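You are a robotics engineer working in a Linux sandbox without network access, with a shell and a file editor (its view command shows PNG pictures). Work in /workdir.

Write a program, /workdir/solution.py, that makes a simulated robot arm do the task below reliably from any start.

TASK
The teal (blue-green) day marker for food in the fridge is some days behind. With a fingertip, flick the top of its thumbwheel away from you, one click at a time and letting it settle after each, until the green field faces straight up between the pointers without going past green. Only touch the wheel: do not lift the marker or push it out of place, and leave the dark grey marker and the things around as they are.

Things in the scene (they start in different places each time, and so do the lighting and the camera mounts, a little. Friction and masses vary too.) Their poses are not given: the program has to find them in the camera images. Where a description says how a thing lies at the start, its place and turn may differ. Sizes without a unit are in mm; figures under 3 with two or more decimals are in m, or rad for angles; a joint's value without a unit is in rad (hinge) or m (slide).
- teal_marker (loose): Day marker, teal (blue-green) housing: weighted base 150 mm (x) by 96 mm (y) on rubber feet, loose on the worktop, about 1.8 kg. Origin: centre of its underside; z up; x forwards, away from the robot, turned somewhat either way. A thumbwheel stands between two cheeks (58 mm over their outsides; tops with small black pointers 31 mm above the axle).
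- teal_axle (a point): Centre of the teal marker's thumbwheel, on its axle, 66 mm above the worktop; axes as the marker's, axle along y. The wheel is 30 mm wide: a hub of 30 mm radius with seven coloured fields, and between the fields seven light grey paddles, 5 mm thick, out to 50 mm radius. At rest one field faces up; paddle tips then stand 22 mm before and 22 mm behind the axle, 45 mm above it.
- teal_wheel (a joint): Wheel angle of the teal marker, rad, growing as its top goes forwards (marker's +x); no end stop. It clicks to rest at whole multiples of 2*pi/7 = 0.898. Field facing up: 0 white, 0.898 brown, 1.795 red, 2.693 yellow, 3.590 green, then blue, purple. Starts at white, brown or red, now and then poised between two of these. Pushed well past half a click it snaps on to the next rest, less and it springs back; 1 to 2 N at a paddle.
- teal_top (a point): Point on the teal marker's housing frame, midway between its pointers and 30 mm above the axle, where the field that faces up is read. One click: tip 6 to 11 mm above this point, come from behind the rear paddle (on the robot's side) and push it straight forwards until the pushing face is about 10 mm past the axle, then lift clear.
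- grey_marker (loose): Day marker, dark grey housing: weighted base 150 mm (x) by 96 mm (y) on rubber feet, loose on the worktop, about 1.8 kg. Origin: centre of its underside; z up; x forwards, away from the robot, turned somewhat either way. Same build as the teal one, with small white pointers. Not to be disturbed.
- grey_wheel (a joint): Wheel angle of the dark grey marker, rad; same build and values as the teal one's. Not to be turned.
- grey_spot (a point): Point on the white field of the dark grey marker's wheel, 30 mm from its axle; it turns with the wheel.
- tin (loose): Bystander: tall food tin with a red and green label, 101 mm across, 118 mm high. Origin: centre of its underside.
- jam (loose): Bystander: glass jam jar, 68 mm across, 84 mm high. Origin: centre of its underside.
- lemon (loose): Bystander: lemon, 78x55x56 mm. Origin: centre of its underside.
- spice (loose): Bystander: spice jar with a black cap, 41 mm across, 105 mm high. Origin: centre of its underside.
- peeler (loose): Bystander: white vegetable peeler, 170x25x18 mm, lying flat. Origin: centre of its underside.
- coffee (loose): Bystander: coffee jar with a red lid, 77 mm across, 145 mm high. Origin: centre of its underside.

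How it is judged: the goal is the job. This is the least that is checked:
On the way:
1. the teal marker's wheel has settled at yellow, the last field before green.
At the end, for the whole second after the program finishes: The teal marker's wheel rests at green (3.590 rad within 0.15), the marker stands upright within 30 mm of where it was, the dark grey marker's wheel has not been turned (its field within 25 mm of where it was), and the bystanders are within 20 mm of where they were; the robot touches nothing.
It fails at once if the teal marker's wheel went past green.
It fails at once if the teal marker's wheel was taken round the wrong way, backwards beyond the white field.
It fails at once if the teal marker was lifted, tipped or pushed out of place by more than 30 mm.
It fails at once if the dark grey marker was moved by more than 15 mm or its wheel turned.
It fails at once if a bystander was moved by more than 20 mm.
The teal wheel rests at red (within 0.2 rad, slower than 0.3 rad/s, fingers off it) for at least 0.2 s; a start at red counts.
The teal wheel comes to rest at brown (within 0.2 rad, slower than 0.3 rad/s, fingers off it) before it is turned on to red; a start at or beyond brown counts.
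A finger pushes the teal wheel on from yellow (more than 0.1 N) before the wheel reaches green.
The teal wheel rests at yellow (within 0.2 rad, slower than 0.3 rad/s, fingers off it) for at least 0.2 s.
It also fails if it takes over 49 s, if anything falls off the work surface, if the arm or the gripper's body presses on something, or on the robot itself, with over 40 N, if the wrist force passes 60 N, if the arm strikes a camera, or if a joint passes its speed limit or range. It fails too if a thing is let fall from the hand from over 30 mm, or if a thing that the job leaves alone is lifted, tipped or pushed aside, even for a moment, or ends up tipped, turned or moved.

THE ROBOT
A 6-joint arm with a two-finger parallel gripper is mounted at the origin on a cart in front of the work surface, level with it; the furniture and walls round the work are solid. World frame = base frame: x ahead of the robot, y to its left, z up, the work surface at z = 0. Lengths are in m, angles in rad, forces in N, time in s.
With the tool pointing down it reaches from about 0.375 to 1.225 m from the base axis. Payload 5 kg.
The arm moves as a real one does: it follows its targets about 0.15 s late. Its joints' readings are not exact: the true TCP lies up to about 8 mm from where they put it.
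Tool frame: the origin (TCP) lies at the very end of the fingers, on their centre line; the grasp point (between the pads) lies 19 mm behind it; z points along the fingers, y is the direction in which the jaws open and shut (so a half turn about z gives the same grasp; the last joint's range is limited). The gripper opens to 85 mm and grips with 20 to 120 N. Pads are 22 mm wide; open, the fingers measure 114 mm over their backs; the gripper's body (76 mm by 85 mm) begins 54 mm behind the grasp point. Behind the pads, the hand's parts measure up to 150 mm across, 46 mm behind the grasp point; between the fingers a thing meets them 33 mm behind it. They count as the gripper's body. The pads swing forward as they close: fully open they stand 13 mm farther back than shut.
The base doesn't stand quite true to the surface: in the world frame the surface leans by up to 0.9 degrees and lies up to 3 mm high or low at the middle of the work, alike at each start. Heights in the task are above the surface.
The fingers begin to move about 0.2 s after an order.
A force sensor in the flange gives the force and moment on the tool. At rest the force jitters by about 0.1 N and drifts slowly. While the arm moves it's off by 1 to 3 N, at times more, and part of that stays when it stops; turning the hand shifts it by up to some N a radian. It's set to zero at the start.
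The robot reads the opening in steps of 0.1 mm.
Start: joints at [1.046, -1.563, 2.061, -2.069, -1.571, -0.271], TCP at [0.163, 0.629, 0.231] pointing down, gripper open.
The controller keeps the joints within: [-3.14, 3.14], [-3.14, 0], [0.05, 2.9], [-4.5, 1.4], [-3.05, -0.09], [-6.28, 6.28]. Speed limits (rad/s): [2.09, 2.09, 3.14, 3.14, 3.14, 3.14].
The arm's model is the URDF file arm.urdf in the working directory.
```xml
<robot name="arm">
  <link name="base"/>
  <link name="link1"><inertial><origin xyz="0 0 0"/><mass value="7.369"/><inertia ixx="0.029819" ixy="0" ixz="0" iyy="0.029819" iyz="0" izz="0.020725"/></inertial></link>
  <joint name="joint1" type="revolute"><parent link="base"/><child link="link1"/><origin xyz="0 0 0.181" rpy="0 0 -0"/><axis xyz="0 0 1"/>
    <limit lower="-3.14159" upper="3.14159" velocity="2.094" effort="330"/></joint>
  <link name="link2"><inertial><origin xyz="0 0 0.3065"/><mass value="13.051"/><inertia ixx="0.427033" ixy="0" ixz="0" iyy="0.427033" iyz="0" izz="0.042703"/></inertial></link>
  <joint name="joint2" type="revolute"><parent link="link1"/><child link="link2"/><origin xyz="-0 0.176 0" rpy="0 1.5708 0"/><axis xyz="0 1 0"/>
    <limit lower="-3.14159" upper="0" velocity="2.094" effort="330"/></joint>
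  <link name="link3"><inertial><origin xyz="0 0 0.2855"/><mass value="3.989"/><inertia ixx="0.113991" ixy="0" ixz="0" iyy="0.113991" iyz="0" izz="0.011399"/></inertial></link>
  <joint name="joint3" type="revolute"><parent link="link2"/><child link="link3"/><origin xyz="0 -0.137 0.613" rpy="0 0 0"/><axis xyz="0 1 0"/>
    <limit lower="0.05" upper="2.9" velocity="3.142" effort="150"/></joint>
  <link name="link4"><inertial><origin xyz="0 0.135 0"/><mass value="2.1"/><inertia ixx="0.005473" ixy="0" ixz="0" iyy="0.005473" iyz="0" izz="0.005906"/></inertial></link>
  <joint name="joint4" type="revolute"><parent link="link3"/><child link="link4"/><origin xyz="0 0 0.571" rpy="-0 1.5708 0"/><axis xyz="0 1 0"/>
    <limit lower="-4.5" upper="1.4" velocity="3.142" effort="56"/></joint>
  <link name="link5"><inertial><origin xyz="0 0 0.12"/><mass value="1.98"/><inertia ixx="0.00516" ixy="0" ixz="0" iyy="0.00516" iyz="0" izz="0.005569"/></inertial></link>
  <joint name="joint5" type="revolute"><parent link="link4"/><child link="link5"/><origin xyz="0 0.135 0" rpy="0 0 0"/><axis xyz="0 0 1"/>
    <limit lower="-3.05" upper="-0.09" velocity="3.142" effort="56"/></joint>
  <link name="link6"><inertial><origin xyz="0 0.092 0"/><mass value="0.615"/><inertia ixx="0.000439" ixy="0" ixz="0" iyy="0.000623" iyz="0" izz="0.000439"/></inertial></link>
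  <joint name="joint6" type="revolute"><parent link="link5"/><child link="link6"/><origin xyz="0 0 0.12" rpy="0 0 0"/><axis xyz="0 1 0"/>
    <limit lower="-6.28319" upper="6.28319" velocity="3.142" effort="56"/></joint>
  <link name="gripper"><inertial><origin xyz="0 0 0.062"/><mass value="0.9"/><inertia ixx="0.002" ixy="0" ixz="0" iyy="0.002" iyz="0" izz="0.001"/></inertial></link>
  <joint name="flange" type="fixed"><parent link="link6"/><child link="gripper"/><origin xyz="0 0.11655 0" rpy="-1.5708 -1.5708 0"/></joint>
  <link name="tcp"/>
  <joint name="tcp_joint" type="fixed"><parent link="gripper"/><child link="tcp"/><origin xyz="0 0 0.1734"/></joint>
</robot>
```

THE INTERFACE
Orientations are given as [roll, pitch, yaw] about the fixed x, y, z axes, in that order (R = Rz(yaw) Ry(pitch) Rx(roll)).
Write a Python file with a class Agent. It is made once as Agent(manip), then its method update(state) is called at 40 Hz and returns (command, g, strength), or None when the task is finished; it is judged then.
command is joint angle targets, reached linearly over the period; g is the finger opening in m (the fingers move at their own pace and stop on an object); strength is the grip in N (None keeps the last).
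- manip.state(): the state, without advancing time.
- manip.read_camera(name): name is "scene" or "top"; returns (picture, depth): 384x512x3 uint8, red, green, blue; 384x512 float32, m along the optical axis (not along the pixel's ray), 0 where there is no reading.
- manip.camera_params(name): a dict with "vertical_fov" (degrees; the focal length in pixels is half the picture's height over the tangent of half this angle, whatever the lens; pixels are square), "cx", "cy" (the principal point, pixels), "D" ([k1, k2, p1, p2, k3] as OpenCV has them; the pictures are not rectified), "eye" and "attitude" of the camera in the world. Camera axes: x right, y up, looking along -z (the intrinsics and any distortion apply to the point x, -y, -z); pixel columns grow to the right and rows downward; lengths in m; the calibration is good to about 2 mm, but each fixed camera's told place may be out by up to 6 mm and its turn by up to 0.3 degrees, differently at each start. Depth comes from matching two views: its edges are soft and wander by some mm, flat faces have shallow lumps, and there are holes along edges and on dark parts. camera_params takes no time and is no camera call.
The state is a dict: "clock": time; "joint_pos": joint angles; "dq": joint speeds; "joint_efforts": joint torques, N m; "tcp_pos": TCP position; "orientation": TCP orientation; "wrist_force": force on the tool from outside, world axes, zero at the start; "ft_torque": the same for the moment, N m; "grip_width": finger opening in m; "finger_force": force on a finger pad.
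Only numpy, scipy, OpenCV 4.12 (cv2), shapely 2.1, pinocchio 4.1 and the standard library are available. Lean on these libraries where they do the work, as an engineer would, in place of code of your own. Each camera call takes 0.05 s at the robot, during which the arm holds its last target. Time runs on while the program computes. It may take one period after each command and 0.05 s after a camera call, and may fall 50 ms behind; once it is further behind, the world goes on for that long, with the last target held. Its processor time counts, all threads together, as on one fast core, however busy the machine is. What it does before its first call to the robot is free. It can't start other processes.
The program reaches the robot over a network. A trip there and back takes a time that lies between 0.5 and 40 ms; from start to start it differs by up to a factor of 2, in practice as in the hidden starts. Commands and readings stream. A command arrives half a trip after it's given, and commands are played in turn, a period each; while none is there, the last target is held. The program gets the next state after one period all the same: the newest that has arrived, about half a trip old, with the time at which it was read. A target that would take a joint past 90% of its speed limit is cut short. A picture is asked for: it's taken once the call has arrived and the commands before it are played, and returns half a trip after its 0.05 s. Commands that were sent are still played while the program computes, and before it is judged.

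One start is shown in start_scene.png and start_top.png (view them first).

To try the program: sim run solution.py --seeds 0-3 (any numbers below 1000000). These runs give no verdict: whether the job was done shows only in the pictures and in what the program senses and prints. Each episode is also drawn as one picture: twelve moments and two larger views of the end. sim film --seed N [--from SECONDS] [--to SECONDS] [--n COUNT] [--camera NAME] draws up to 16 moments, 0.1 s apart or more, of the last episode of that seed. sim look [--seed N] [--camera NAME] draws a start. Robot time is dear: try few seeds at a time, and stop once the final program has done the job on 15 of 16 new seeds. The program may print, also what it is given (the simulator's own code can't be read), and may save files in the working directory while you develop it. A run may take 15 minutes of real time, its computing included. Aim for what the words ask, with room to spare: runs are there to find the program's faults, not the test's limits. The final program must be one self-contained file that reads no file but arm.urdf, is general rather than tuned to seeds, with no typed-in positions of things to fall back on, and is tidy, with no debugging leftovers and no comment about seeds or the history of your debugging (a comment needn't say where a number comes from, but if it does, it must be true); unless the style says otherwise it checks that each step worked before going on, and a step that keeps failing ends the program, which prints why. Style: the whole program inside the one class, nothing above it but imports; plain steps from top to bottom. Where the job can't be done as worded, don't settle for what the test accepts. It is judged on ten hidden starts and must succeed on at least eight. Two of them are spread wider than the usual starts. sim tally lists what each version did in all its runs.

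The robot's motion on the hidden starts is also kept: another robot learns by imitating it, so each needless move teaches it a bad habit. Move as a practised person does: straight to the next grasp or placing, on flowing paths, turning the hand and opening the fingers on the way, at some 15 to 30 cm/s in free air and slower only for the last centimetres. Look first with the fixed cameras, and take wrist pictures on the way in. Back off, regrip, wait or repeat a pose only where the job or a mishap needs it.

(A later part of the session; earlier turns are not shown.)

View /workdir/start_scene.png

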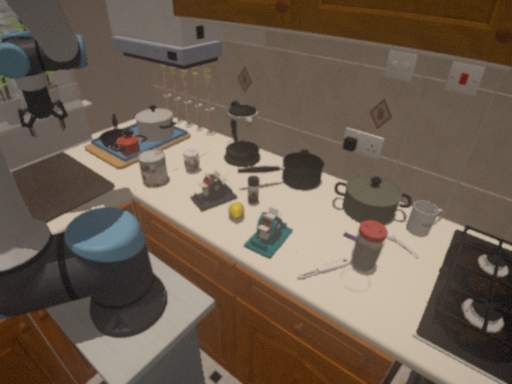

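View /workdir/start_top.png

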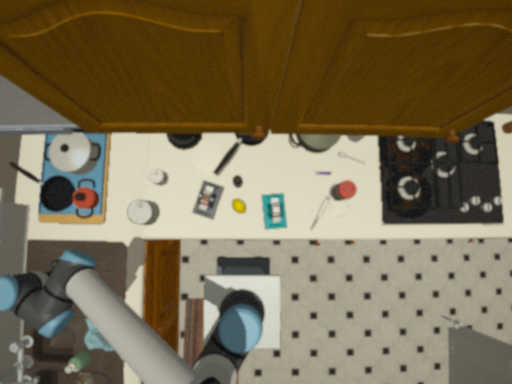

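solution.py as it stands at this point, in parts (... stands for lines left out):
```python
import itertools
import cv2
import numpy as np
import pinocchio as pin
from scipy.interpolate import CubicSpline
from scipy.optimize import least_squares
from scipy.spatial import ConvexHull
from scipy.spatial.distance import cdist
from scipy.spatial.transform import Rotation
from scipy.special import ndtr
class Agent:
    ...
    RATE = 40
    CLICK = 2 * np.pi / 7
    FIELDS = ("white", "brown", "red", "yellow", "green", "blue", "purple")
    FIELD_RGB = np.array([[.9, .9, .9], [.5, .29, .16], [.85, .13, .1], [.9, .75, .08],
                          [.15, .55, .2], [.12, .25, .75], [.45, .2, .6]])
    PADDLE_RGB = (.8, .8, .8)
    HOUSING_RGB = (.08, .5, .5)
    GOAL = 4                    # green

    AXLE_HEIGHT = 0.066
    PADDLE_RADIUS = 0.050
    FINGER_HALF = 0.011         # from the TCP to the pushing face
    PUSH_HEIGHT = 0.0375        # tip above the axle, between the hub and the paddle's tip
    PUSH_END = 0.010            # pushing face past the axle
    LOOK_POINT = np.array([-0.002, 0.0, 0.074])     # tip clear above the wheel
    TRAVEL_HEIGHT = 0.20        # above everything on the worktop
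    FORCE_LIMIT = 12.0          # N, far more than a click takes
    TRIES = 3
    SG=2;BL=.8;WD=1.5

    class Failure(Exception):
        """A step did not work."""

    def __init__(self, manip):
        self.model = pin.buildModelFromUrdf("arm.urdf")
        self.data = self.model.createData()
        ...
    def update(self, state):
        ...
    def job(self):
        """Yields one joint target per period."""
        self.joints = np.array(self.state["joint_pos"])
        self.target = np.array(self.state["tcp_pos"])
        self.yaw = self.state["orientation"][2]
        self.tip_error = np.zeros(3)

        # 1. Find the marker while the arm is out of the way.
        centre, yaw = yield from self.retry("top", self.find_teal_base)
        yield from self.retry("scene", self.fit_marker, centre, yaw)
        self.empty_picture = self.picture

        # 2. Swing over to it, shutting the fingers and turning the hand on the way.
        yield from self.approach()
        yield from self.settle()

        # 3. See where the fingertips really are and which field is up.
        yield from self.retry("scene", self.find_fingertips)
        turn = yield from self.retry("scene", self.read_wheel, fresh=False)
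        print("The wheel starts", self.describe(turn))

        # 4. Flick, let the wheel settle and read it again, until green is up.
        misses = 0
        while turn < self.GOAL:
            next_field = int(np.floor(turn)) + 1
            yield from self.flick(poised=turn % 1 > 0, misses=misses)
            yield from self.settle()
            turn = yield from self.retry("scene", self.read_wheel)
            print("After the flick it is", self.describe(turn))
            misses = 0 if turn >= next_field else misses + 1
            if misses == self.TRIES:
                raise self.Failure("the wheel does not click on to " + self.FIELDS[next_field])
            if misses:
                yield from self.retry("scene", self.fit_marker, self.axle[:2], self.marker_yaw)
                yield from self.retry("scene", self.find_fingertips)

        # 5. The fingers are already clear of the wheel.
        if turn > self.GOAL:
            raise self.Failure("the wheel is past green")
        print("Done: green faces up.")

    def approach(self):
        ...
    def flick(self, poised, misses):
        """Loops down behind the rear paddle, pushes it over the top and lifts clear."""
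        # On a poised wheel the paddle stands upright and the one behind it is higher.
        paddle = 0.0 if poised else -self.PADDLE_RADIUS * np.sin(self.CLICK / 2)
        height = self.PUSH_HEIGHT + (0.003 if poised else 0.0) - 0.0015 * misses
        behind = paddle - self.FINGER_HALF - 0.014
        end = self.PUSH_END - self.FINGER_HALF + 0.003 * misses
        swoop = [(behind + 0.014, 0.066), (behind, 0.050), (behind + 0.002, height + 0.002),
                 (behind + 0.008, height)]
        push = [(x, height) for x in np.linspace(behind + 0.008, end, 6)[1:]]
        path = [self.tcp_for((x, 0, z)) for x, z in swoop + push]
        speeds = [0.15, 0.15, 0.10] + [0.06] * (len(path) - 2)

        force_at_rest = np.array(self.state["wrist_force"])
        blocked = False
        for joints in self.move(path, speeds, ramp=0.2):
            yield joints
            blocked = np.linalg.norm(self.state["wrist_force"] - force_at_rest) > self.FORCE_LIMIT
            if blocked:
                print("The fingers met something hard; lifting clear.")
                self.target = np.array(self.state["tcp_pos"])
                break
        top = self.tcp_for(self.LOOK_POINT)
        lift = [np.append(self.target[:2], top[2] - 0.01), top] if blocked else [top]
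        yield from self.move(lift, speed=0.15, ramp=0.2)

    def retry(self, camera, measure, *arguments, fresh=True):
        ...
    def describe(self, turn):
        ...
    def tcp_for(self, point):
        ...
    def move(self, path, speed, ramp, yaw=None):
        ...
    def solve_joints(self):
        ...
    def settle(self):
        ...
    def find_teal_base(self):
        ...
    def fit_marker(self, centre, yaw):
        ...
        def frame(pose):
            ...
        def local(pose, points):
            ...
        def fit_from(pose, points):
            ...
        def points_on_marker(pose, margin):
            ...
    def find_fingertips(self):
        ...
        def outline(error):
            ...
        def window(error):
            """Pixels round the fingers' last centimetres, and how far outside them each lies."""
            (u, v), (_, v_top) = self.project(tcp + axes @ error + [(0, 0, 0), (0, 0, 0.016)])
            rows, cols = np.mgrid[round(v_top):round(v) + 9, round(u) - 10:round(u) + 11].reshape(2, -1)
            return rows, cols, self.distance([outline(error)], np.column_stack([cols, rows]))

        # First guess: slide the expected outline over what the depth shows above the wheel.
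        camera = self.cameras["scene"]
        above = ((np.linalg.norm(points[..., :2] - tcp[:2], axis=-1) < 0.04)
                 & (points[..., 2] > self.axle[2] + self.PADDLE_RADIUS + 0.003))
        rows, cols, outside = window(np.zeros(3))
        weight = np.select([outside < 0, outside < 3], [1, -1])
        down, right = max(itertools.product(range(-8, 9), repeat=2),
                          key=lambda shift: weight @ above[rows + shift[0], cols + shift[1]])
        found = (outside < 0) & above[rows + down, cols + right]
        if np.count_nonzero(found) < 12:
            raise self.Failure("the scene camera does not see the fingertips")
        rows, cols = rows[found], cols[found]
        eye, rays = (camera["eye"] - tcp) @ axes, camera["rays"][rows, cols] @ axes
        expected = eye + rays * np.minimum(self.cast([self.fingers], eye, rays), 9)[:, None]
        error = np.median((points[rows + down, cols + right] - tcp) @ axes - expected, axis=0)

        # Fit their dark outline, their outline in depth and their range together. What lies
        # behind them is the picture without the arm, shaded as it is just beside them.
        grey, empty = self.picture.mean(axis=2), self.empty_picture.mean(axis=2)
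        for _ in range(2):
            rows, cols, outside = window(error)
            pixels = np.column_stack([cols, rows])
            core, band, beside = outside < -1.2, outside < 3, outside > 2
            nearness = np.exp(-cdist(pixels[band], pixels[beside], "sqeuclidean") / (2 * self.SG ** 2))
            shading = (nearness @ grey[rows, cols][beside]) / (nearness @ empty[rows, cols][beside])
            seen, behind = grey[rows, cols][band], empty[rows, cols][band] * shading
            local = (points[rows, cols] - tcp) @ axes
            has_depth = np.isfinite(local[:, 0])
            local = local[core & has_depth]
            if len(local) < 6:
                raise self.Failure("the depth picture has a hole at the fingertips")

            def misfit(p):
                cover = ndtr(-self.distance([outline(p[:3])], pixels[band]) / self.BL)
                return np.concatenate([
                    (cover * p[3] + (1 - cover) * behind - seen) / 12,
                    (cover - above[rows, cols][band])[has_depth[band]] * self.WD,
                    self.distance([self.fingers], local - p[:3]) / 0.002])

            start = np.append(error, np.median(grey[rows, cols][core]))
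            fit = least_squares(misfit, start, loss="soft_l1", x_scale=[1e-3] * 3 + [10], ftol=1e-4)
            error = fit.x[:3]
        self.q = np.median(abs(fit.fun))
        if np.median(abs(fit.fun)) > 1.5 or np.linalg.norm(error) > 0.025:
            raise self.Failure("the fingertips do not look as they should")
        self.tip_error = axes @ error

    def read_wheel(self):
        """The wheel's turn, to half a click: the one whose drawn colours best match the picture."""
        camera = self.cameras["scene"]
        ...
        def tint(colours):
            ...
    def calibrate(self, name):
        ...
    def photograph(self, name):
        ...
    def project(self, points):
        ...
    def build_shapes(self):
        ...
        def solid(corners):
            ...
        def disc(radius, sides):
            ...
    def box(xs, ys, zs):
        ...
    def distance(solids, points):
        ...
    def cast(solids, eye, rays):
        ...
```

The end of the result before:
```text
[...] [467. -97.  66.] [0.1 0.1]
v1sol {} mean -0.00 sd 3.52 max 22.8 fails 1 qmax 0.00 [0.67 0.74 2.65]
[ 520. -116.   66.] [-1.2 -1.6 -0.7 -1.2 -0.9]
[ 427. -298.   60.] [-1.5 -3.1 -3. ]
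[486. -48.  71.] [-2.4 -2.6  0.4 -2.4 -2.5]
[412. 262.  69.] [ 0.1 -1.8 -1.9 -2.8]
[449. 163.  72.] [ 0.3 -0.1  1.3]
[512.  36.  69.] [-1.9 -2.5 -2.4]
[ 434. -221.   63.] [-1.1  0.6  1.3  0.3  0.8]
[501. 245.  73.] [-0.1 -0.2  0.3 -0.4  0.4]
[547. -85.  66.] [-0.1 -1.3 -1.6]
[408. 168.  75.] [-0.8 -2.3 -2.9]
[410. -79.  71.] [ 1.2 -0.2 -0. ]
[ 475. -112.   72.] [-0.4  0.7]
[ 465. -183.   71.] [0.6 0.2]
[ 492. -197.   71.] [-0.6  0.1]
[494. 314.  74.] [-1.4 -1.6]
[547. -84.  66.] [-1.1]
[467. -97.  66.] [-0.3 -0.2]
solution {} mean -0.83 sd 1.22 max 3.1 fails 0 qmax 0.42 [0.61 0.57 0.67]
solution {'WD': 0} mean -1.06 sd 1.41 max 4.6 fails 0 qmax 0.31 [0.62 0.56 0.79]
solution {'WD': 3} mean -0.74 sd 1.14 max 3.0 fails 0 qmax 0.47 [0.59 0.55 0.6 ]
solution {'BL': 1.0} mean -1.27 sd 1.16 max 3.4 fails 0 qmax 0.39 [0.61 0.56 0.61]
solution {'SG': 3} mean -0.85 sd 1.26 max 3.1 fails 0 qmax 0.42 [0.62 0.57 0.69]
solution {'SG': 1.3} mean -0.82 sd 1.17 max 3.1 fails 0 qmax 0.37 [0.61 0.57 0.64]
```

```bash
cd /workdir; python3 - <<'E'
s=open('solution.py').read()
for a,b in [("    SG=2;BL=.8;WD=1.5\n",""),("(2 * self.SG ** 2)","8"),("self.BL","0.8"),("self.WD","2.5"),("        self.q = np.median(abs(fit.fun))\n",""),
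 ("np.median(abs(fit.fun)) > 1.5","np.median(abs(fit.fun)) > 1.0"),("PUSH_HEIGHT = 0.0375 ","PUSH_HEIGHT = 0.038  ")]:
    assert a in s,a
    s=s.replace(a,b)
open('solution.py','w').write(s)
E
python3 mkdev.py; python3 - <<'E'
s=open('dev.py').read()
s=s.replace("        misses = 0\n        while","        misses = 0; self.n=0; self.tip_error[2]-=.014\n        while")
s=s.replace("        force_at_rest =","        self.n+=1; self.FORCE_LIMIT=3.5 if self.n==3 else 12\n        force_at_rest =")
open('fault.py','w').write(s)
E
sim run fault.py --seeds 14; cat solution.py
```

```text
seed 14: ran (17.3 s)
  peaks (forces smoothed over 0.04 s; joint_speed as a share of its limit): {'wrist_N': 4.19, 'joint_speed': 0.29}
  printed:
       axle [485. -48.  71.] -4 tip [-4.5  9.6  1.6] fit 0.31 zerr 0.1
       t 3.64 read 0.5 score 0.94 rival 0.66
    The wheel starts poised just after white
       t 5.25 read 0.5 score 0.95 rival 0.64
    After the flick it is poised just after white
       axle [486. -48.  71.] -4 tip [-5.5  8.7  1.4] fit 0.25 zerr 0.1
       t 7.19 read 1.0 score 0.97 rival 0.77
    After the flick it is at brown
    The fingers met something hard; lifting clear.
       t 9.09 read 1.0 score 0.98 rival 0.76
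    After the flick it is at brown
       axle [486. -48.  71.] -5 tip [-3.9  8.   3.1] fit 0.38 zerr -1.5
       t 11.53 read 2.0 score 0.96 rival 0.41
    After the flick it is at red
       t 13.72 read 3.0 score 0.96 rival 0.43
    After the flick it is at yellow
       t 15.90 read 4.0 score 0.96 rival 0.27
    After the flick it is at green
    Done: green faces up.
    file 323384
seed 14 drawn, picture: /workdir/pics/film_26_14.png
1 run
import itertools

import cv2
import numpy as np
import pinocchio as pin
from scipy.interpolate import CubicSpline
from scipy.optimize import least_squares
from scipy.spatial import ConvexHull
from scipy.spatial.distance import cdist
from scipy.spatial.transform import Rotation
from scipy.special import ndtr


class Agent:
    """Flicks the teal day marker's thumbwheel on to green, one click at a time.

    The top camera finds the marker. The scene camera then measures both the
    marker and the shut fingertips, so that the errors of the camera's mount and
    of the joints' readings drop out, and it reads the wheel after every flick.
    Lengths are in m. The axle frame has its origin at the wheel's centre, x
    forwards and z up. The wheel's turn is counted in clicks from white.
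    """

    RATE = 40
    CLICK = 2 * np.pi / 7
    FIELDS = ("white", "brown", "red", "yellow", "green", "blue", "purple")
    FIELD_RGB = np.array([[.9, .9, .9], [.5, .29, .16], [.85, .13, .1], [.9, .75, .08],
                          [.15, .55, .2], [.12, .25, .75], [.45, .2, .6]])
    PADDLE_RGB = (.8, .8, .8)
    HOUSING_RGB = (.08, .5, .5)
    GOAL = 4                    # green

    AXLE_HEIGHT = 0.066
    PADDLE_RADIUS = 0.050
    FINGER_HALF = 0.011         # from the TCP to the pushing face
    PUSH_HEIGHT = 0.038         # tip above the axle, between the hub and the paddle's tip
    PUSH_END = 0.010            # pushing face past the axle
    LOOK_POINT = np.array([-0.002, 0.0, 0.074])     # tip clear above the wheel
    TRAVEL_HEIGHT = 0.20        # above everything on the worktop
    FORCE_LIMIT = 12.0          # N, far more than a click takes
    TRIES = 3

    class Failure(Exception):
        """A step did not work."""

    def __init__(self, manip):
        self.model = pin.buildModelFromUrdf("arm.urdf")
        self.data = self.model.createData()
        self.tcp = self.model.getFrameId("tcp")
        self.build_shapes()
        self.manip = manip
        self.cameras = {name: self.calibrate(name) for name in ("top", "scene")}
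        self.steps = self.job()

    def update(self, state):
        self.state = state
        try:
            joints = next(self.steps, None)
        except self.Failure as why:
            print("Stopped:", why)
            return None
        return None if joints is None else (joints, 0.0, 40.0)

    # ------------------------------------------------------------------ the job

    def job(self):
        """Yields one joint target per period."""
        self.joints = np.array(self.state["joint_pos"])
        self.target = np.array(self.state["tcp_pos"])
        self.yaw = self.state["orientation"][2]
        self.tip_error = np.zeros(3)

        # 1. Find the marker while the arm is out of the way.
        centre, yaw = yield from self.retry("top", self.find_teal_base)
        yield from self.retry("scene", self.fit_marker, centre, yaw)
        self.empty_picture = self.picture

        # 2. Swing over to it, shutting the fingers and turning the hand on the way.
        yield from self.approach()
        yield from self.settle()

        # 3. See where the fingertips really are and which field is up.
        yield from self.retry("scene", self.find_fingertips)
        turn = yield from self.retry("scene", self.read_wheel, fresh=False)
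        print("The wheel starts", self.describe(turn))

        # 4. Flick, let the wheel settle and read it again, until green is up.
        misses = 0
        while turn < self.GOAL:
            next_field = int(np.floor(turn)) + 1
            yield from self.flick(poised=turn % 1 > 0, misses=misses)
            yield from self.settle()
            turn = yield from self.retry("scene", self.read_wheel)
            print("After the flick it is", self.describe(turn))
            misses = 0 if turn >= next_field else misses + 1
            if misses == self.TRIES:
                raise self.Failure("the wheel does not click on to " + self.FIELDS[next_field])
            if misses:
                yield from self.retry("scene", self.fit_marker, self.axle[:2], self.marker_yaw)
                yield from self.retry("scene", self.find_fingertips)

        # 5. The fingers are already clear of the wheel.
        if turn > self.GOAL:
            raise self.Failure("the wheel is past green")
        print("Done: green faces up.")

    def approach(self):
        """One arc round the base, coming down to the look point."""
        goal = self.tcp_for(self.LOOK_POINT)
        ends = np.array([self.target, goal])
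        share = np.linspace(0, 1, 9)[1:]
        radius = np.interp(share, [0, 1], np.hypot(ends[:, 0], ends[:, 1]))
        bearing = np.interp(share, [0, 1], np.arctan2(ends[:, 1], ends[:, 0]))
        to_go = (1 - share) * np.linalg.norm(goal - self.target)
        height = np.interp(share, [0, 1], [self.target[2], self.TRAVEL_HEIGHT])
        height += (goal[2] - self.TRAVEL_HEIGHT) * np.exp(-(to_go / 0.09) ** 2)
        path = np.column_stack([radius * np.cos(bearing), radius * np.sin(bearing), height])
        yield from self.move(path, speed=0.30, ramp=0.6, yaw=self.marker_yaw)

    def flick(self, poised, misses):
        """Loops down behind the rear paddle, pushes it over the top and lifts clear."""
        # On a poised wheel the paddle stands upright and the one behind it is higher.
        paddle = 0.0 if poised else -self.PADDLE_RADIUS * np.sin(self.CLICK / 2)
        height = self.PUSH_HEIGHT + (0.003 if poised else 0.0) - 0.0015 * misses
        behind = paddle - self.FINGER_HALF - 0.014
        end = self.PUSH_END - self.FINGER_HALF + 0.003 * misses
        swoop = [(behind + 0.014, 0.066), (behind, 0.050), (behind + 0.002, height + 0.002),
                 (behind + 0.008, height)]
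        push = [(x, height) for x in np.linspace(behind + 0.008, end, 6)[1:]]
        path = [self.tcp_for((x, 0, z)) for x, z in swoop + push]
        speeds = [0.15, 0.15, 0.10] + [0.06] * (len(path) - 2)

        force_at_rest = np.array(self.state["wrist_force"])
        blocked = False
        for joints in self.move(path, speeds, ramp=0.2):
            yield joints
            blocked = np.linalg.norm(self.state["wrist_force"] - force_at_rest) > self.FORCE_LIMIT
            if blocked:
                print("The fingers met something hard; lifting clear.")
                self.target = np.array(self.state["tcp_pos"])
                break
        top = self.tcp_for(self.LOOK_POINT)
        lift = [np.append(self.target[:2], top[2] - 0.01), top] if blocked else [top]
        yield from self.move(lift, speed=0.15, ramp=0.2)

    def retry(self, camera, measure, *arguments, fresh=True):
        """Makes a measurement, on new pictures for as long as it fails its own checks."""
        for attempt in range(1, self.TRIES + 1):
            if fresh or attempt > 1:
                self.photograph(camera)
            try:
                return measure(*arguments)
            except self.Failure:
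                if attempt == self.TRIES:
                    raise
            yield from [self.joints] * 4

    def describe(self, turn):
        return ("poised just after " if turn % 1 else "at ") + self.FIELDS[int(np.floor(turn))]

    # ------------------------------------------------------------------- motion

    def tcp_for(self, point):
        """The TCP reading that puts the true fingertip at a point of the axle frame."""
        return self.axle + self.axes @ point - self.tip_error

    def move(self, path, speed, ramp, yaw=None):
        """Follows a spline from the last target, easing in and out over `ramp` seconds.

        `speed` is one value, or one for the start and one for each point of the path.
        """
        points = np.vstack([self.target, path])
        knots = np.append(0, np.cumsum(np.linalg.norm(np.diff(points, axis=0), axis=1)))
        curve = CubicSpline(knots, points, bc_type="natural")
        along = np.linspace(0, knots[-1], 200)
        pace = 1 / np.interp(along, knots, np.broadcast_to(speed, knots.shape))
        times = np.append(0, np.cumsum(pace[1:] * np.diff(along)))
        window = np.hanning(round(ramp * self.RATE) + 2)[1:-1]
        ticks = np.diff(np.linspace(0, times[-1], int(times[-1] * self.RATE) + 2))
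        eased = np.cumsum(np.convolve(ticks, window / window.sum()))
        first_yaw = self.yaw
        for distance in np.interp(eased, times, along):
            self.target = curve(distance)
            if yaw is not None:
                self.yaw = first_yaw + (yaw - first_yaw) * distance / knots[-1]
            yield self.solve_joints()

    def solve_joints(self):
        """Inverse kinematics for the current target, tool pointing down."""
        goal = pin.SE3(Rotation.from_euler("xyz", [np.pi, 0, self.yaw]).as_matrix(), self.target)
        joints = self.joints
        for _ in range(20):
            pin.framesForwardKinematics(self.model, self.data, joints)
            error = pin.log6(self.data.oMf[self.tcp].actInv(goal)).vector
            if np.linalg.norm(error) < 1e-6:
                break
            jacobian = pin.computeFrameJacobian(self.model, self.data, joints, self.tcp)
            joints = joints + np.linalg.solve(jacobian, error)
        inside = (joints > self.model.lowerPositionLimit) & (joints < self.model.upperPositionLimit)
        if np.linalg.norm(error) > 1e-4 or not inside.all():
            raise self.Failure("the marker is out of reach")
        self.joints = joints
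        return joints

    def settle(self):
        """Holds the target until the arm has caught up with it and the fingers are shut."""
        for _ in range(2 * self.RATE):
            there = np.linalg.norm(self.state["tcp_pos"] - self.target) < 0.0007
            if there and self.state["grip_width"] < 0.002:
                return
            yield self.joints
        raise self.Failure("the hand does not come to rest, shut, above the wheel")

    # --------------------------------------------------------------- perception

    def find_teal_base(self):
        """Centre and yaw of the teal rectangle of the base's size, from the top camera."""
        points = self.points
        hsv = cv2.cvtColor(cv2.GaussianBlur(self.picture, (3, 3), 0.6), cv2.COLOR_RGB2HSV)
        teal = (cv2.inRange(hsv, (76, 55, 35), (96, 255, 255)) > 0) & (abs(points[..., 2] - 0.04) < 0.07)
        count, labels = cv2.connectedComponents(cv2.dilate(teal.astype(np.uint8), np.ones((3, 3))))
        areas = np.bincount(labels[teal], minlength=count)
        for label in np.argsort(-areas)[:np.count_nonzero(areas > 200)]:
            patch = points[teal & (labels == label)][:, :2].astype(np.float32)
            centre, (length, width), angle = cv2.minAreaRect(patch * 1000)
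            if length < width:
                length, width, angle = width, length, angle - 90
            if abs(length - 150) < 25 and abs(width - 96) < 20:
                return np.array(centre) / 1000, np.radians((angle + 90) % 180 - 90)
        raise self.Failure("the top camera shows no teal marker")

    def fit_marker(self, centre, yaw):
        """Sets the axle frame, as the scene camera sees it, from a rough centre and yaw."""
        points = self.points[np.linalg.norm(self.points[..., :2] - centre, axis=-1) < 0.2]
        points[:, :2] -= centre

        # The worktop round the marker gives its height and lean.
        flat = points[(np.hypot(points[:, 0], points[:, 1]) > 0.1) & (abs(points[:, 2]) < 0.025)]
        if len(flat) < 500:
            raise self.Failure("too little of the worktop shows round the teal marker")
        plane = least_squares(lambda p: flat[:, :2] @ p[:2] + p[2] - flat[:, 2],
                              [0, 0, np.median(flat[:, 2])], loss="cauchy", f_scale=0.002).x
        lean = Rotation.from_rotvec([plane[1], -plane[0], 0])

        def frame(pose):
            axes = (lean * Rotation.from_euler("z", pose[2])).as_matrix()
            foot = np.append(pose[:2], pose[:2] @ plane[:2] + plane[2])
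            return foot + self.AXLE_HEIGHT * axes[:, 2], axes

        def local(pose, points):
            axle, axes = frame(pose)
            return (points - axle) @ axes

        def fit_from(pose, points):
            return least_squares(lambda p: self.distance(self.housing + [self.hub], local(p, points)), pose,
                                 loss="cauchy", f_scale=0.002, x_scale=[1, 1, 20], ftol=1e-3)

        def points_on_marker(pose, margin):
            size = (0.075 + margin, 0.048 + margin, self.AXLE_HEIGHT - 0.006)
            return points[(abs(local(pose, points)) < size).all(axis=1)]

        # The housing and the hub give its place and turn. The thin cheeks also fit
        # by their hidden faces, so the fit is started farther from the camera too.
        near = points_on_marker(np.array([0, 0, yaw]), 0.015)
        if len(near) < 200:
            raise self.Failure("the scene camera sees too little of the teal marker")
        away = centre - self.cameras["scene"]["eye"][:2]
        starts = [np.append(shift * away / np.linalg.norm(away), yaw) for shift in (0, 0.01, 0.02)]
        pose = min((fit_from(start, near[::3]) for start in starts), key=lambda fit: fit.cost).x
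        fit = fit_from(pose, points_on_marker(pose, 0.005))
        pose = fit.x
        if np.median(abs(fit.fun)) > 0.003 or abs(pose[2] - yaw) > 0.2:
            raise self.Failure("the teal marker's shape does not fit the scene camera's view")
        self.axle, self.axes = frame(pose)
        self.axle[:2] += centre
        self.marker_yaw = pose[2]

    def find_fingertips(self):
        """Measures how far the fingertips are seen from where the joints put them."""
        points = self.points
        tcp = np.array(self.state["tcp_pos"])
        axes = Rotation.from_euler("z", self.yaw).as_matrix()

        def outline(error):
            corners = self.project(tcp + (self.finger_corners + error) @ axes.T)
            return ConvexHull(corners).equations

        def window(error):
            """Pixels round the fingers' last centimetres, and how far outside them each lies."""
            (u, v), (_, v_top) = self.project(tcp + axes @ error + [(0, 0, 0), (0, 0, 0.016)])
            rows, cols = np.mgrid[round(v_top):round(v) + 9, round(u) - 10:round(u) + 11].reshape(2, -1)
            return rows, cols, self.distance([outline(error)], np.column_stack([cols, rows]))

        # First guess: slide the expected outline over what the depth shows above the wheel.
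        camera = self.cameras["scene"]
        above = ((np.linalg.norm(points[..., :2] - tcp[:2], axis=-1) < 0.04)
                 & (points[..., 2] > self.axle[2] + self.PADDLE_RADIUS + 0.003))
        rows, cols, outside = window(np.zeros(3))
        weight = np.select([outside < 0, outside < 3], [1, -1])
        down, right = max(itertools.product(range(-8, 9), repeat=2),
                          key=lambda shift: weight @ above[rows + shift[0], cols + shift[1]])
        found = (outside < 0) & above[rows + down, cols + right]
        if np.count_nonzero(found) < 12:
            raise self.Failure("the scene camera does not see the fingertips")
        rows, cols = rows[found], cols[found]
        eye, rays = (camera["eye"] - tcp) @ axes, camera["rays"][rows, cols] @ axes
        expected = eye + rays * np.minimum(self.cast([self.fingers], eye, rays), 9)[:, None]
        error = np.median((points[rows + down, cols + right] - tcp) @ axes - expected, axis=0)

        # Fit their dark outline, their outline in depth and their range together. What lies
        # behind them is the picture without the arm, shaded as it is just beside them.
        grey, empty = self.picture.mean(axis=2), self.empty_picture.mean(axis=2)
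        for _ in range(2):
            rows, cols, outside = window(error)
            pixels = np.column_stack([cols, rows])
            core, band, beside = outside < -1.2, outside < 3, outside > 2
            nearness = np.exp(-cdist(pixels[band], pixels[beside], "sqeuclidean") / 8)
            shading = (nearness @ grey[rows, cols][beside]) / (nearness @ empty[rows, cols][beside])
            seen, behind = grey[rows, cols][band], empty[rows, cols][band] * shading
            local = (points[rows, cols] - tcp) @ axes
            has_depth = np.isfinite(local[:, 0])
            local = local[core & has_depth]
            if len(local) < 6:
                raise self.Failure("the depth picture has a hole at the fingertips")

            def misfit(p):
                cover = ndtr(-self.distance([outline(p[:3])], pixels[band]) / 0.8)
                return np.concatenate([
                    (cover * p[3] + (1 - cover) * behind - seen) / 12,
                    (cover - above[rows, cols][band])[has_depth[band]] * 2.5,
                    self.distance([self.fingers], local - p[:3]) / 0.002])

            start = np.append(error, np.median(grey[rows, cols][core]))
            fit = least_squares(misfit, start, loss="soft_l1", x_scale=[1e-3] * 3 + [10], ftol=1e-4)
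            error = fit.x[:3]
        if np.median(abs(fit.fun)) > 1.0 or np.linalg.norm(error) > 0.025:
            raise self.Failure("the fingertips do not look as they should")
        self.tip_error = axes @ error

    def read_wheel(self):
        """The wheel's turn, to half a click: the one whose drawn colours best match the picture."""
        camera = self.cameras["scene"]
        corners = self.project(self.axle + self.box((-.05, .05), (-.015, .015), (-.02, .05)) @ self.axes.T)
        (left, top), (right, bottom) = corners.min(axis=0).astype(int), corners.max(axis=0).astype(int) + 2
        rays = camera["rays"][top:bottom, left:right] @ self.axes
        eye = (camera["eye"] - self.axle) @ self.axes

        housing = self.cast(self.housing, eye, rays)
        hub = self.cast([self.hub], eye, rays)
        on_hub = eye + rays * np.minimum(hub, 9)[..., None]
        clicks_behind_top = np.arctan2(-on_hub[..., 0], on_hub[..., 2]) / self.CLICK
        tread = (hub < housing) & (abs(on_hub[..., 1]) < 0.0145)

        def tint(colours):
            """Red-green and yellow-blue contrast over the hub's tread, less its mean."""
            red, green, blue = colours[tread].T
            contrast = np.array([red - green, (red + green - 2 * blue) / 3 ** 0.5]) / (red + green + blue)
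            contrast -= contrast.mean(axis=1, keepdims=True)
            return contrast.ravel() / np.linalg.norm(contrast)

        seen = tint(self.picture[top:bottom, left:right] + 10.0)
        scores = {}
        for part in np.arange(10) / 10:
            turned = Rotation.from_euler("y", part * self.CLICK).as_matrix()
            paddles = self.cast(self.paddles, eye @ turned, rays @ turned)
            for whole in range(7):
                drawn = self.FIELD_RGB[np.round(clicks_behind_top + whole + part).astype(int) % 7]
                drawn[~tread | (paddles < hub)] = self.PADDLE_RGB
                drawn[housing < np.minimum(hub, paddles)] = self.HOUSING_RGB
                scores[(whole + part + 0.5) % 7 - 0.5] = seen @ tint(cv2.GaussianBlur(drawn, (5, 5), 0.9))
        turn = max(scores, key=scores.get)
        rival = max(score for other, score in scores.items() if abs(other - turn) > 0.6)
        if scores[turn] < 0.6 or scores[turn] < rival + 0.03:
            raise self.Failure("the wheel's colours cannot be read")
        return round(2 * turn) / 2

    # ------------------------------------------------------- cameras and shapes

    def calibrate(self, name):
        """A camera's intrinsics and pose, and each pixel's ray in the world."""
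        told = self.manip.camera_params(name)
        focal = 192 / np.tan(np.radians(told["vertical_fov"]) / 2)
        matrix = np.array([[focal, 0, told["cx"]], [0, focal, told["cy"]], [0, 0, 1]])
        axes = Rotation.from_euler("xyz", told["attitude"]).as_matrix() * (1, -1, -1)
        lens = np.array(told["D"])
        pixels = np.dstack(np.meshgrid(np.arange(512.0), np.arange(384.0)))
        flat = cv2.undistortPoints(pixels.reshape(-1, 1, 2), matrix, lens).reshape(pixels.shape)
        rays = np.dstack([flat, np.ones((384, 512))]) @ axes.T
        return {"matrix": matrix, "lens": lens, "axes": axes, "eye": np.array(told["eye"]), "rays": rays}

    def photograph(self, name):
        """Takes a picture and works out its pixels' world points (NaN without a reading)."""
        self.picture, depth = self.manip.read_camera(name)
        camera = self.cameras[name]
        self.points = camera["eye"] + camera["rays"] * np.where(depth > 0, depth, np.nan)[..., None]

    def project(self, points):
        """World points as pixels of the scene camera."""
        camera = self.cameras["scene"]
        ahead = (points - camera["eye"]) @ camera["axes"]
        return cv2.projectPoints(ahead, np.zeros(3), np.zeros(3), camera["matrix"], camera["lens"])[0][:, 0]

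    def build_shapes(self):
        """The marker (axle frame) and the shut fingers (from the tip) as convex solids."""
        def solid(corners):
            return np.unique(ConvexHull(corners).equations.round(6), axis=0)

        def disc(radius, sides):
            return [(radius * np.sin(a), y, radius * np.cos(a))
                    for a in np.linspace(0, 2 * np.pi, 20, endpoint=False) for y in sides]

        floor = -self.AXLE_HEIGHT
        self.housing = [solid(self.box((-.075, .075), (-.048, .048), (floor - .01, floor + .012)))]
        for side in (-1, 1):
            cheek = (side * .019, side * .029)
            self.housing += [
                solid(np.vstack([disc(.0295, cheek), self.box((-.032, .032), cheek, [floor])])),
                solid(self.box((side * .058, side * .062), (-.03, .03), (floor, floor + .033)))]
        self.hub = solid(disc(.030, (-.015, .015)))
        paddle = self.box((-.0025, .0025), (-.015, .015), (.02, self.PADDLE_RADIUS))
        self.paddles = [solid(Rotation.from_euler("y", (k + 0.5) * self.CLICK).apply(paddle))
                        for k in range(7)]
        self.finger_corners = np.vstack([self.box((-.01, .01), (-.005, .005), [0]),
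                                         self.box((-.01, .01), (-.011, .011), (.012, .04))])
        self.fingers = solid(self.finger_corners)

    @staticmethod
    def box(xs, ys, zs):
        return np.array(list(itertools.product(xs, ys, zs)))

    @staticmethod
    def distance(solids, points):
        """Signed distance of points from the nearest of some convex shapes, by their faces."""
        return np.min([(points @ s[:, :-1].T + s[:, -1]).max(axis=1) for s in solids], axis=0)

    @staticmethod
    def cast(solids, eye, rays):
        """How far each ray runs to the first of some convex solids (inf if it meets none)."""
        nearest = np.full(rays.shape[:-1], np.inf)
        for faces in solids:
            slope = rays @ faces[:, :3].T
            reach = -(faces[:, :3] @ eye + faces[:, 3]) / slope
            enter = np.where(slope < 0, reach, 0).max(axis=-1)
            leave = np.where(slope > 0, reach, np.inf).min(axis=-1)
            nearest = np.where(enter < leave, np.minimum(nearest, enter), nearest)
        return nearest
```

```bash
cd /workdir; sim run solution.py --seeds 100-107 | grep -v -e drawn -e printed; sim run solution.py --seeds 108-115 | grep -v -e drawn -e printed; ls pics
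```

```text
seed 100: ran (13.09 s, 0.05 s of it while the program computed)
  peaks (forces smoothed over 0.04 s; joint_speed as a share of its limit): {'wrist_N': 4.0, 'joint_speed': 0.24}
    The wheel starts at white
    After the flick it is at brown
    After the flick it is at red
    After the flick it is at yellow
    After the flick it is at green
    Done: green faces up.
seed 101: ran (14.47 s)
  peaks (forces smoothed over 0.04 s; joint_speed as a share of its limit): {'wrist_N': 4.53, 'joint_speed': 0.29}
    The wheel starts at white
    After the flick it is at brown
    After the flick it is at red
    After the flick it is at yellow
    After the flick it is at green
    Done: green faces up.
seed 102: ran (12.68 s, 0.05 s of it while the program computed)
  peaks (forces smoothed over 0.04 s; joint_speed as a share of its limit): {'wrist_N': 5.01, 'joint_speed': 0.25}
    The wheel starts at white
    After the flick it is at brown
    After the flick it is at red
    After the flick it is at yellow
    After the flick it is at green
    Done: green faces up.
seed 103: ran (11.74 s, 0.05 s of it while the program computed)
  peaks (forces smoothed over 0.04 s; joint_speed as a share of its limit): {'wrist_N': 4.11, 'joint_speed': 0.3}
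    The wheel starts at brown
    After the flick it is at red
    After the flick it is at yellow
    After the flick it is at green
    Done: green faces up.
seed 104: ran (8.67 s)
  peaks (forces smoothed over 0.04 s; joint_speed as a share of its limit): {'wrist_N': 4.79, 'joint_speed': 0.29}
    The wheel starts at red
    After the flick it is at yellow
    After the flick it is at green
    Done: green faces up.
seed 105: ran (12.61 s)
  peaks (forces smoothed over 0.04 s; joint_speed as a share of its limit): {'wrist_N': 4.3, 'joint_speed': 0.28}
    The wheel starts poised just after white
    After the flick it is at brown
    After the flick it is at red
    After the flick it is at yellow
    After the flick it is at green
    Done: green faces up.
seed 106: ran (14.11 s)
  peaks (forces smoothed over 0.04 s; joint_speed as a share of its limit): {'wrist_N': 5.0, 'joint_speed': 0.27}
    The wheel starts at white
    After the flick it is at brown
    After the flick it is at red
    After the flick it is at yellow
    After the flick it is at green
    Done: green faces up.
seed 107: ran (8.6 s)
  peaks (forces smoothed over 0.04 s; joint_speed as a share of its limit): {'wrist_N': 5.05, 'joint_speed': 0.28}
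    The wheel starts at red
    After the flick it is at yellow
    After the flick it is at green
    Done: green faces up.
8 run
seed 108: ran (10.52 s)
  peaks (forces smoothed over 0.04 s; joint_speed as a share of its limit): {'wrist_N': 5.04, 'joint_speed': 0.29}
    The wheel starts at brown
    After the flick it is at red
    After the flick it is at yellow
    After the flick it is at green
    Done: green faces up.
seed 109: ran (10.46 s)
  peaks (forces smoothed over 0.04 s; joint_speed as a share of its limit): {'wrist_N': 4.57, 'joint_speed': 0.27}
    The wheel starts at brown
    After the flick it is at red
    After the flick it is at yellow
    After the flick it is at green
    Done: green faces up.
seed 110: ran (12.12 s)
  peaks (forces smoothed over 0.04 s; joint_speed as a share of its limit): {'wrist_N': 4.35, 'joint_speed': 0.26}
    The wheel starts at brown
    After the flick it is at red
    After the flick it is at yellow
    After the flick it is at green
    Done: green faces up.
seed 111: ran (12.62 s)
  peaks (forces smoothed over 0.04 s; joint_speed as a share of its limit): {'wrist_N': 4.08, 'joint_speed': 0.27}
    The wheel starts at white
    After the flick it is at brown
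    After the flick it is at red
    After the flick it is at yellow
    After the flick it is at green
    Done: green faces up.
seed 112: ran (10.17 s)
  peaks (forces smoothed over 0.04 s; joint_speed as a share of its limit): {'wrist_N': 3.89, 'joint_speed': 0.3}
    The wheel starts poised just after brown
    After the flick it is at red
    After the flick it is at yellow
    After the flick it is at green
    Done: green faces up.
seed 113: ran (12.15 s)
  peaks (forces smoothed over 0.04 s; joint_speed as a share of its limit): {'wrist_N': 4.4, 'joint_speed': 0.28}
    The wheel starts at brown
    After the flick it is at red
    After the flick it is at yellow
    After the flick it is at green
    Done: green faces up.
seed 114: ran (14.09 s)
  peaks (forces smoothed over 0.04 s; joint_speed as a share of its limit): {'wrist_N': 3.83, 'joint_speed': 0.27}
    The wheel starts at white
    After the flick it is at brown
    After the flick it is at red
    After the flick it is at yellow
    After the flick it is at green
    Done: green faces up.
seed 115: ran (12.02 s)
  peaks (forces smoothed over 0.04 s; joint_speed as a share of its limit): {'wrist_N': 4.27, 'joint_speed': 0.28}
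    The wheel starts at brown
    After the flick it is at red
    After the flick it is at yellow
    After the flick it is at green
    Done: green faces up.
8 run
film_14_10.png
film_14_6.png
film_14_7.png
film_14_8.png
film_14_9.png
film_17_0.png
film_17_1.png
film_17_2.png
film_25_11.png
film_25_12.png
film_25_13.png
film_25_14.png
film_25_15.png
film_25_16.png
film_25_17.png
film_25_18.png
film_26_14.png
film_34_100.png
film_34_101.png
film_34_102.png
film_34_103.png
film_34_104.png
film_34_105.png
film_34_106.png
film_34_107.png
film_42_108.png
film_42_109.png
film_42_110.png
film_42_111.png
film_42_112.png
film_42_113.png
film_42_114.png
film_42_115.png
film_9_0.png
film_9_1.png
film_9_2.png
part_0_2.png
part_1_0.png
part_2_2.png
```

```bash
cd /workdir; cat > chk.py <<'E'
import cv2,glob,numpy as np
T=[];Df=[]
for f in sorted(glob.glob('pics/film_34_*')+glob.glob('pics/film_42_*')):
    im=cv2.imread(f);e=im[675:,600:];h=cv2.cvtColor(e,cv2.COLOR_BGR2HSV)
    m=cv2.inRange(h,(80,150,30),(95,255,255));n,l,s,c=cv2.connectedComponentsWithStats(cv2.dilate(m,np.ones((5,5))));u,v=c[1+np.argmax(s[1:,4])].astype(int)
    T.append(cv2.resize(e[v-50:v+30,u-40:u+40],None,fx=4,fy=4,interpolation=cv2.INTER_CUBIC))
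    a=im[:225,:300];b=im[450:675,900:]
    Df.append(cv2.resize(cv2.convertScaleAbs(cv2.absdiff(a,b),alpha=2)[70:190,65:245],None,fx=2.5,fy=2.5))
g=lambda T:cv2.vconcat([cv2.hconcat(T[i:i+4]) for i in range(0,16,4)])
cv2.imwrite('z.png',g(T));cv2.imwrite('z2.png',g(Df))
E
python3 chk.py; sim tally solution.py; grep -n -i -e seed -e dbg -e pickle solution.py
```

View /workdir/z.png

View /workdir/z2.png

```text
version 1, grab.py: 6 runs, on seeds 0-5; peak wrist force 0 N, highest fall 0 mm, largest shift of a thing to be left alone 0 mm
version 2, explore.py: 3 runs, on seeds 0-2; peak wrist force 62 N, highest fall 0 mm, largest shift of a thing to be left alone 0 mm
version 3, explore.py: 5 runs, on seeds 6-10; peak wrist force 28 N, highest fall 0 mm, largest shift of a thing to be left alone 0 mm
version 4, dev.py: 11 runs, on seeds 0-2,11-18; peak wrist force 5 N, highest fall 0 mm, largest shift of a thing to be left alone 0 mm
version 5, fault.py: 1 runs, on seeds 14; peak wrist force 4 N, highest fall 0 mm, largest shift of a thing to be left alone 0 mm
version 6, solution.py as it stands: 16 runs, on seeds 100-115; peak wrist force 5 N, highest fall 0 mm, largest shift of a thing to be left alone 0 mm
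```

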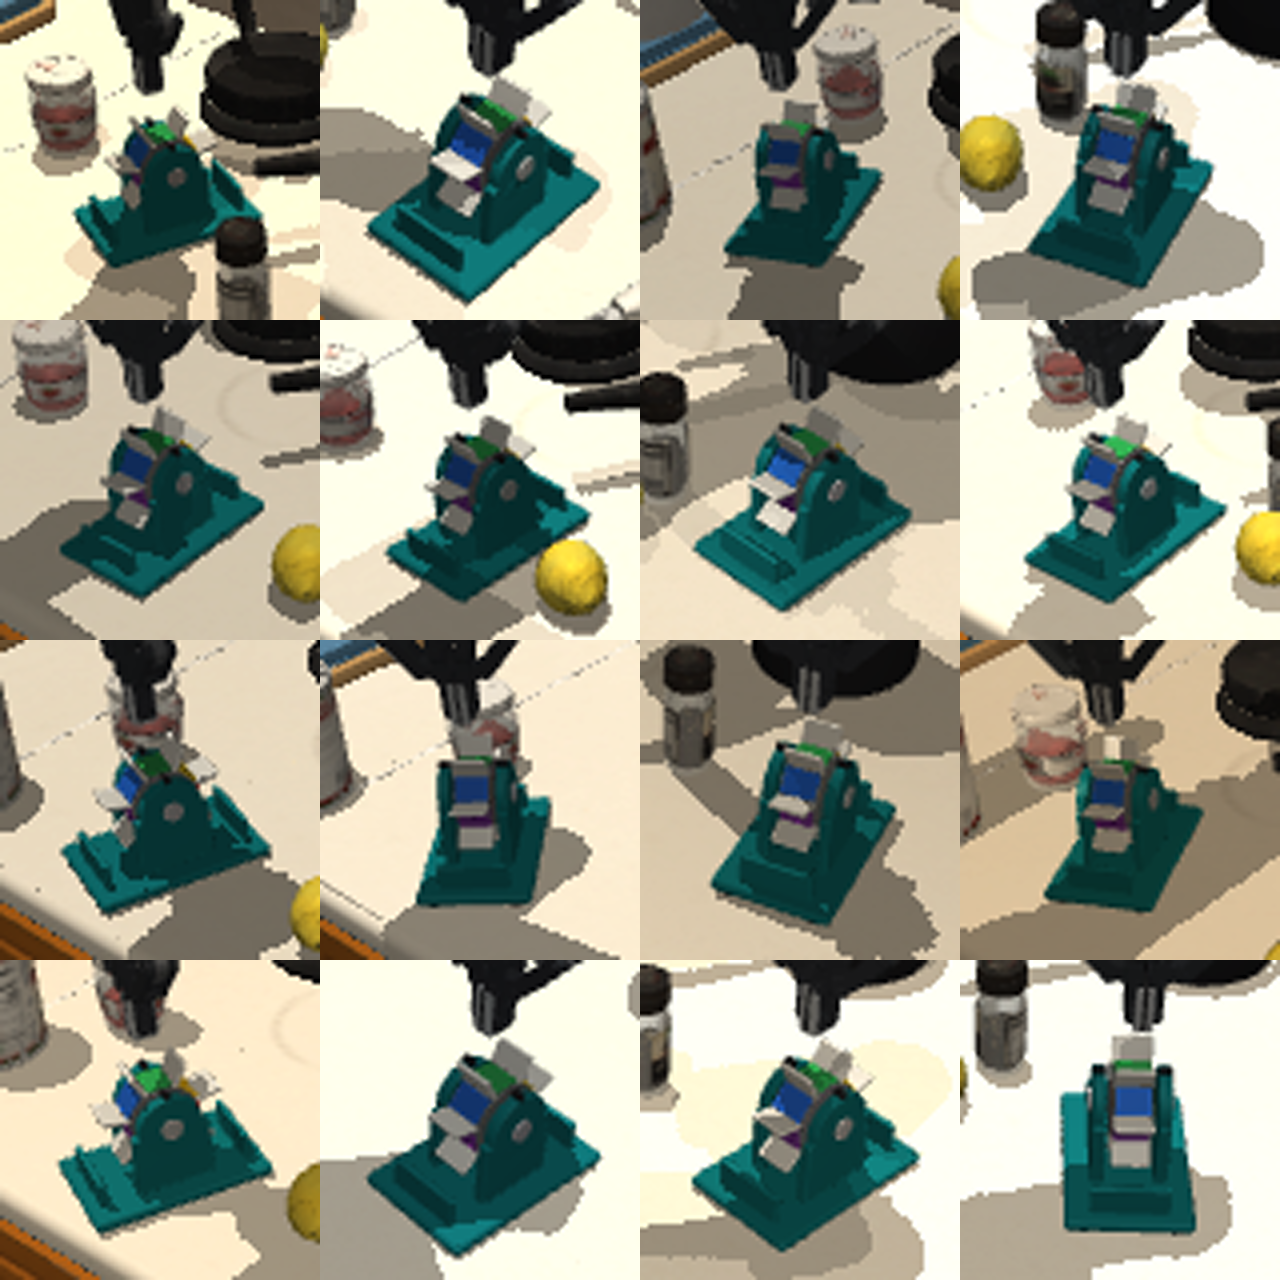

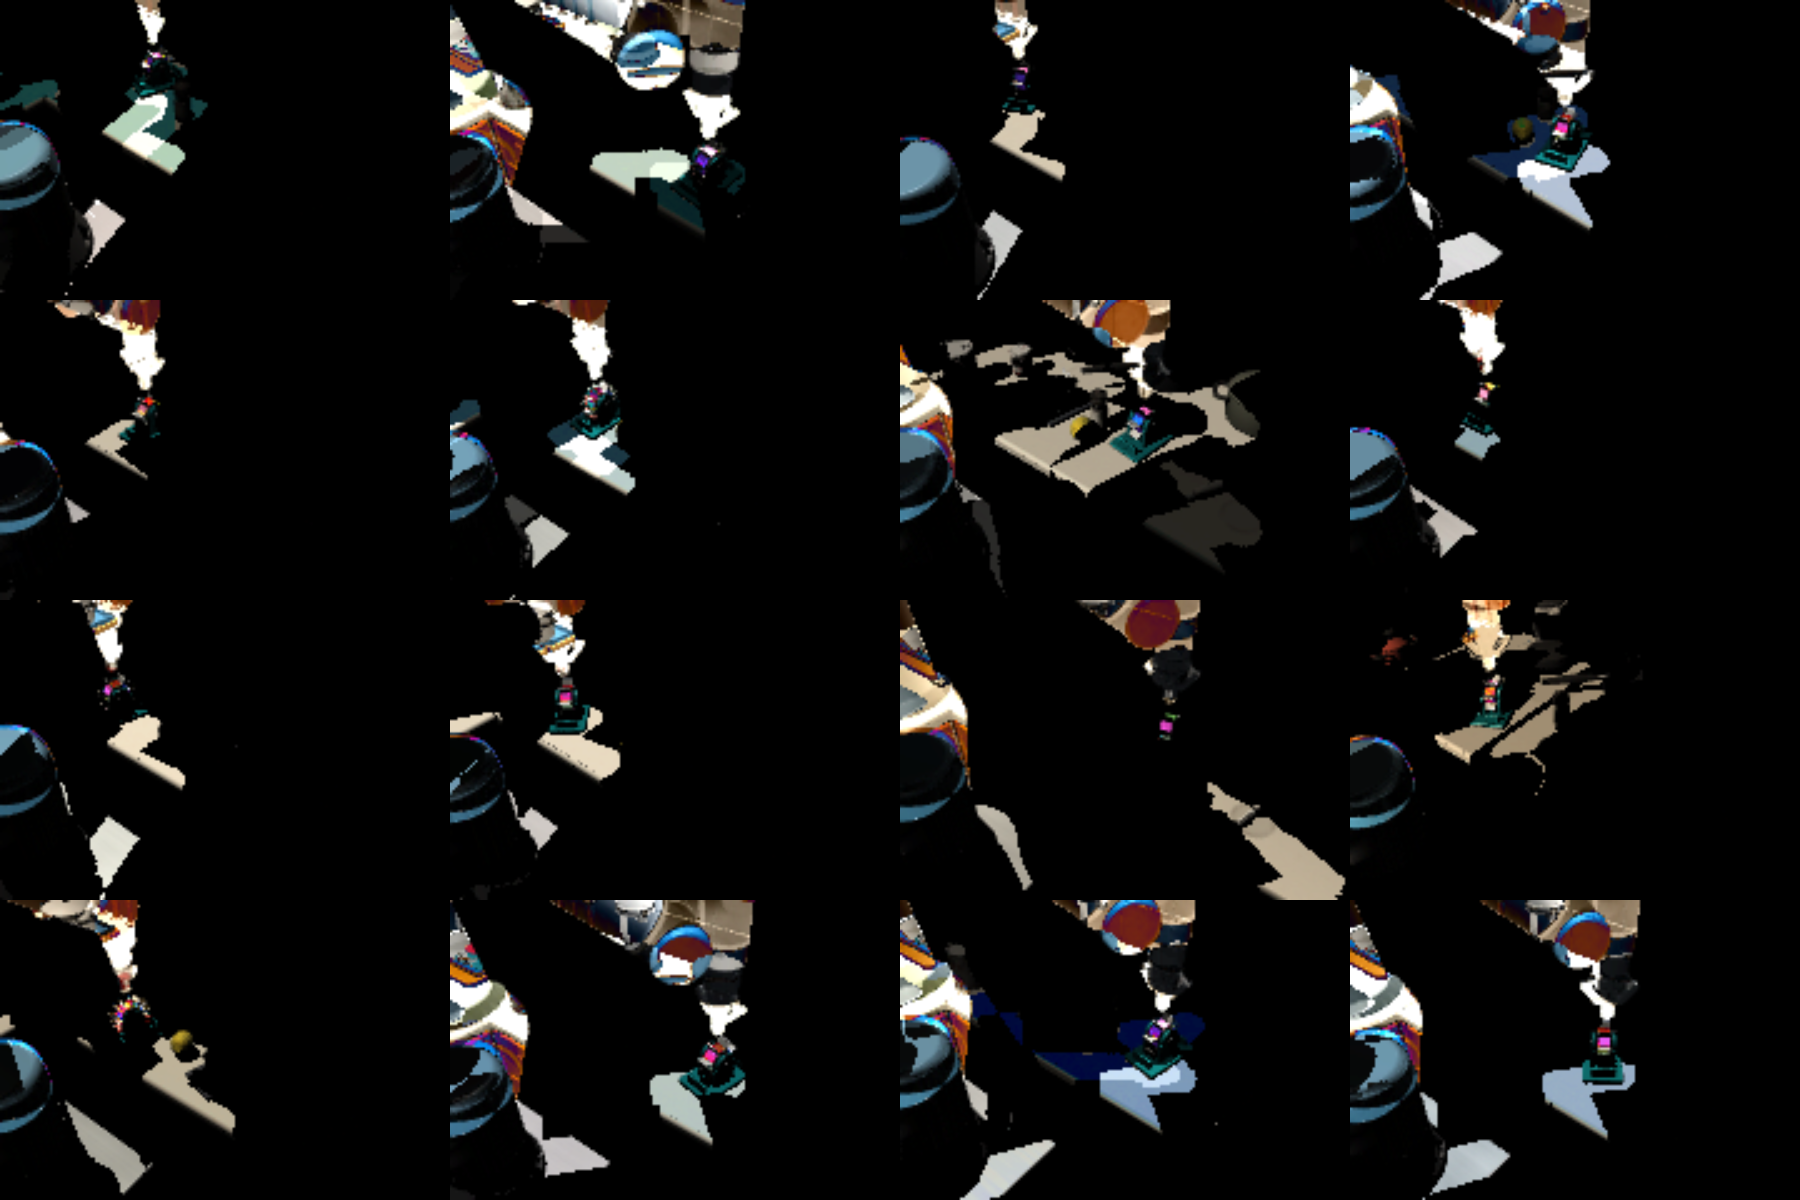

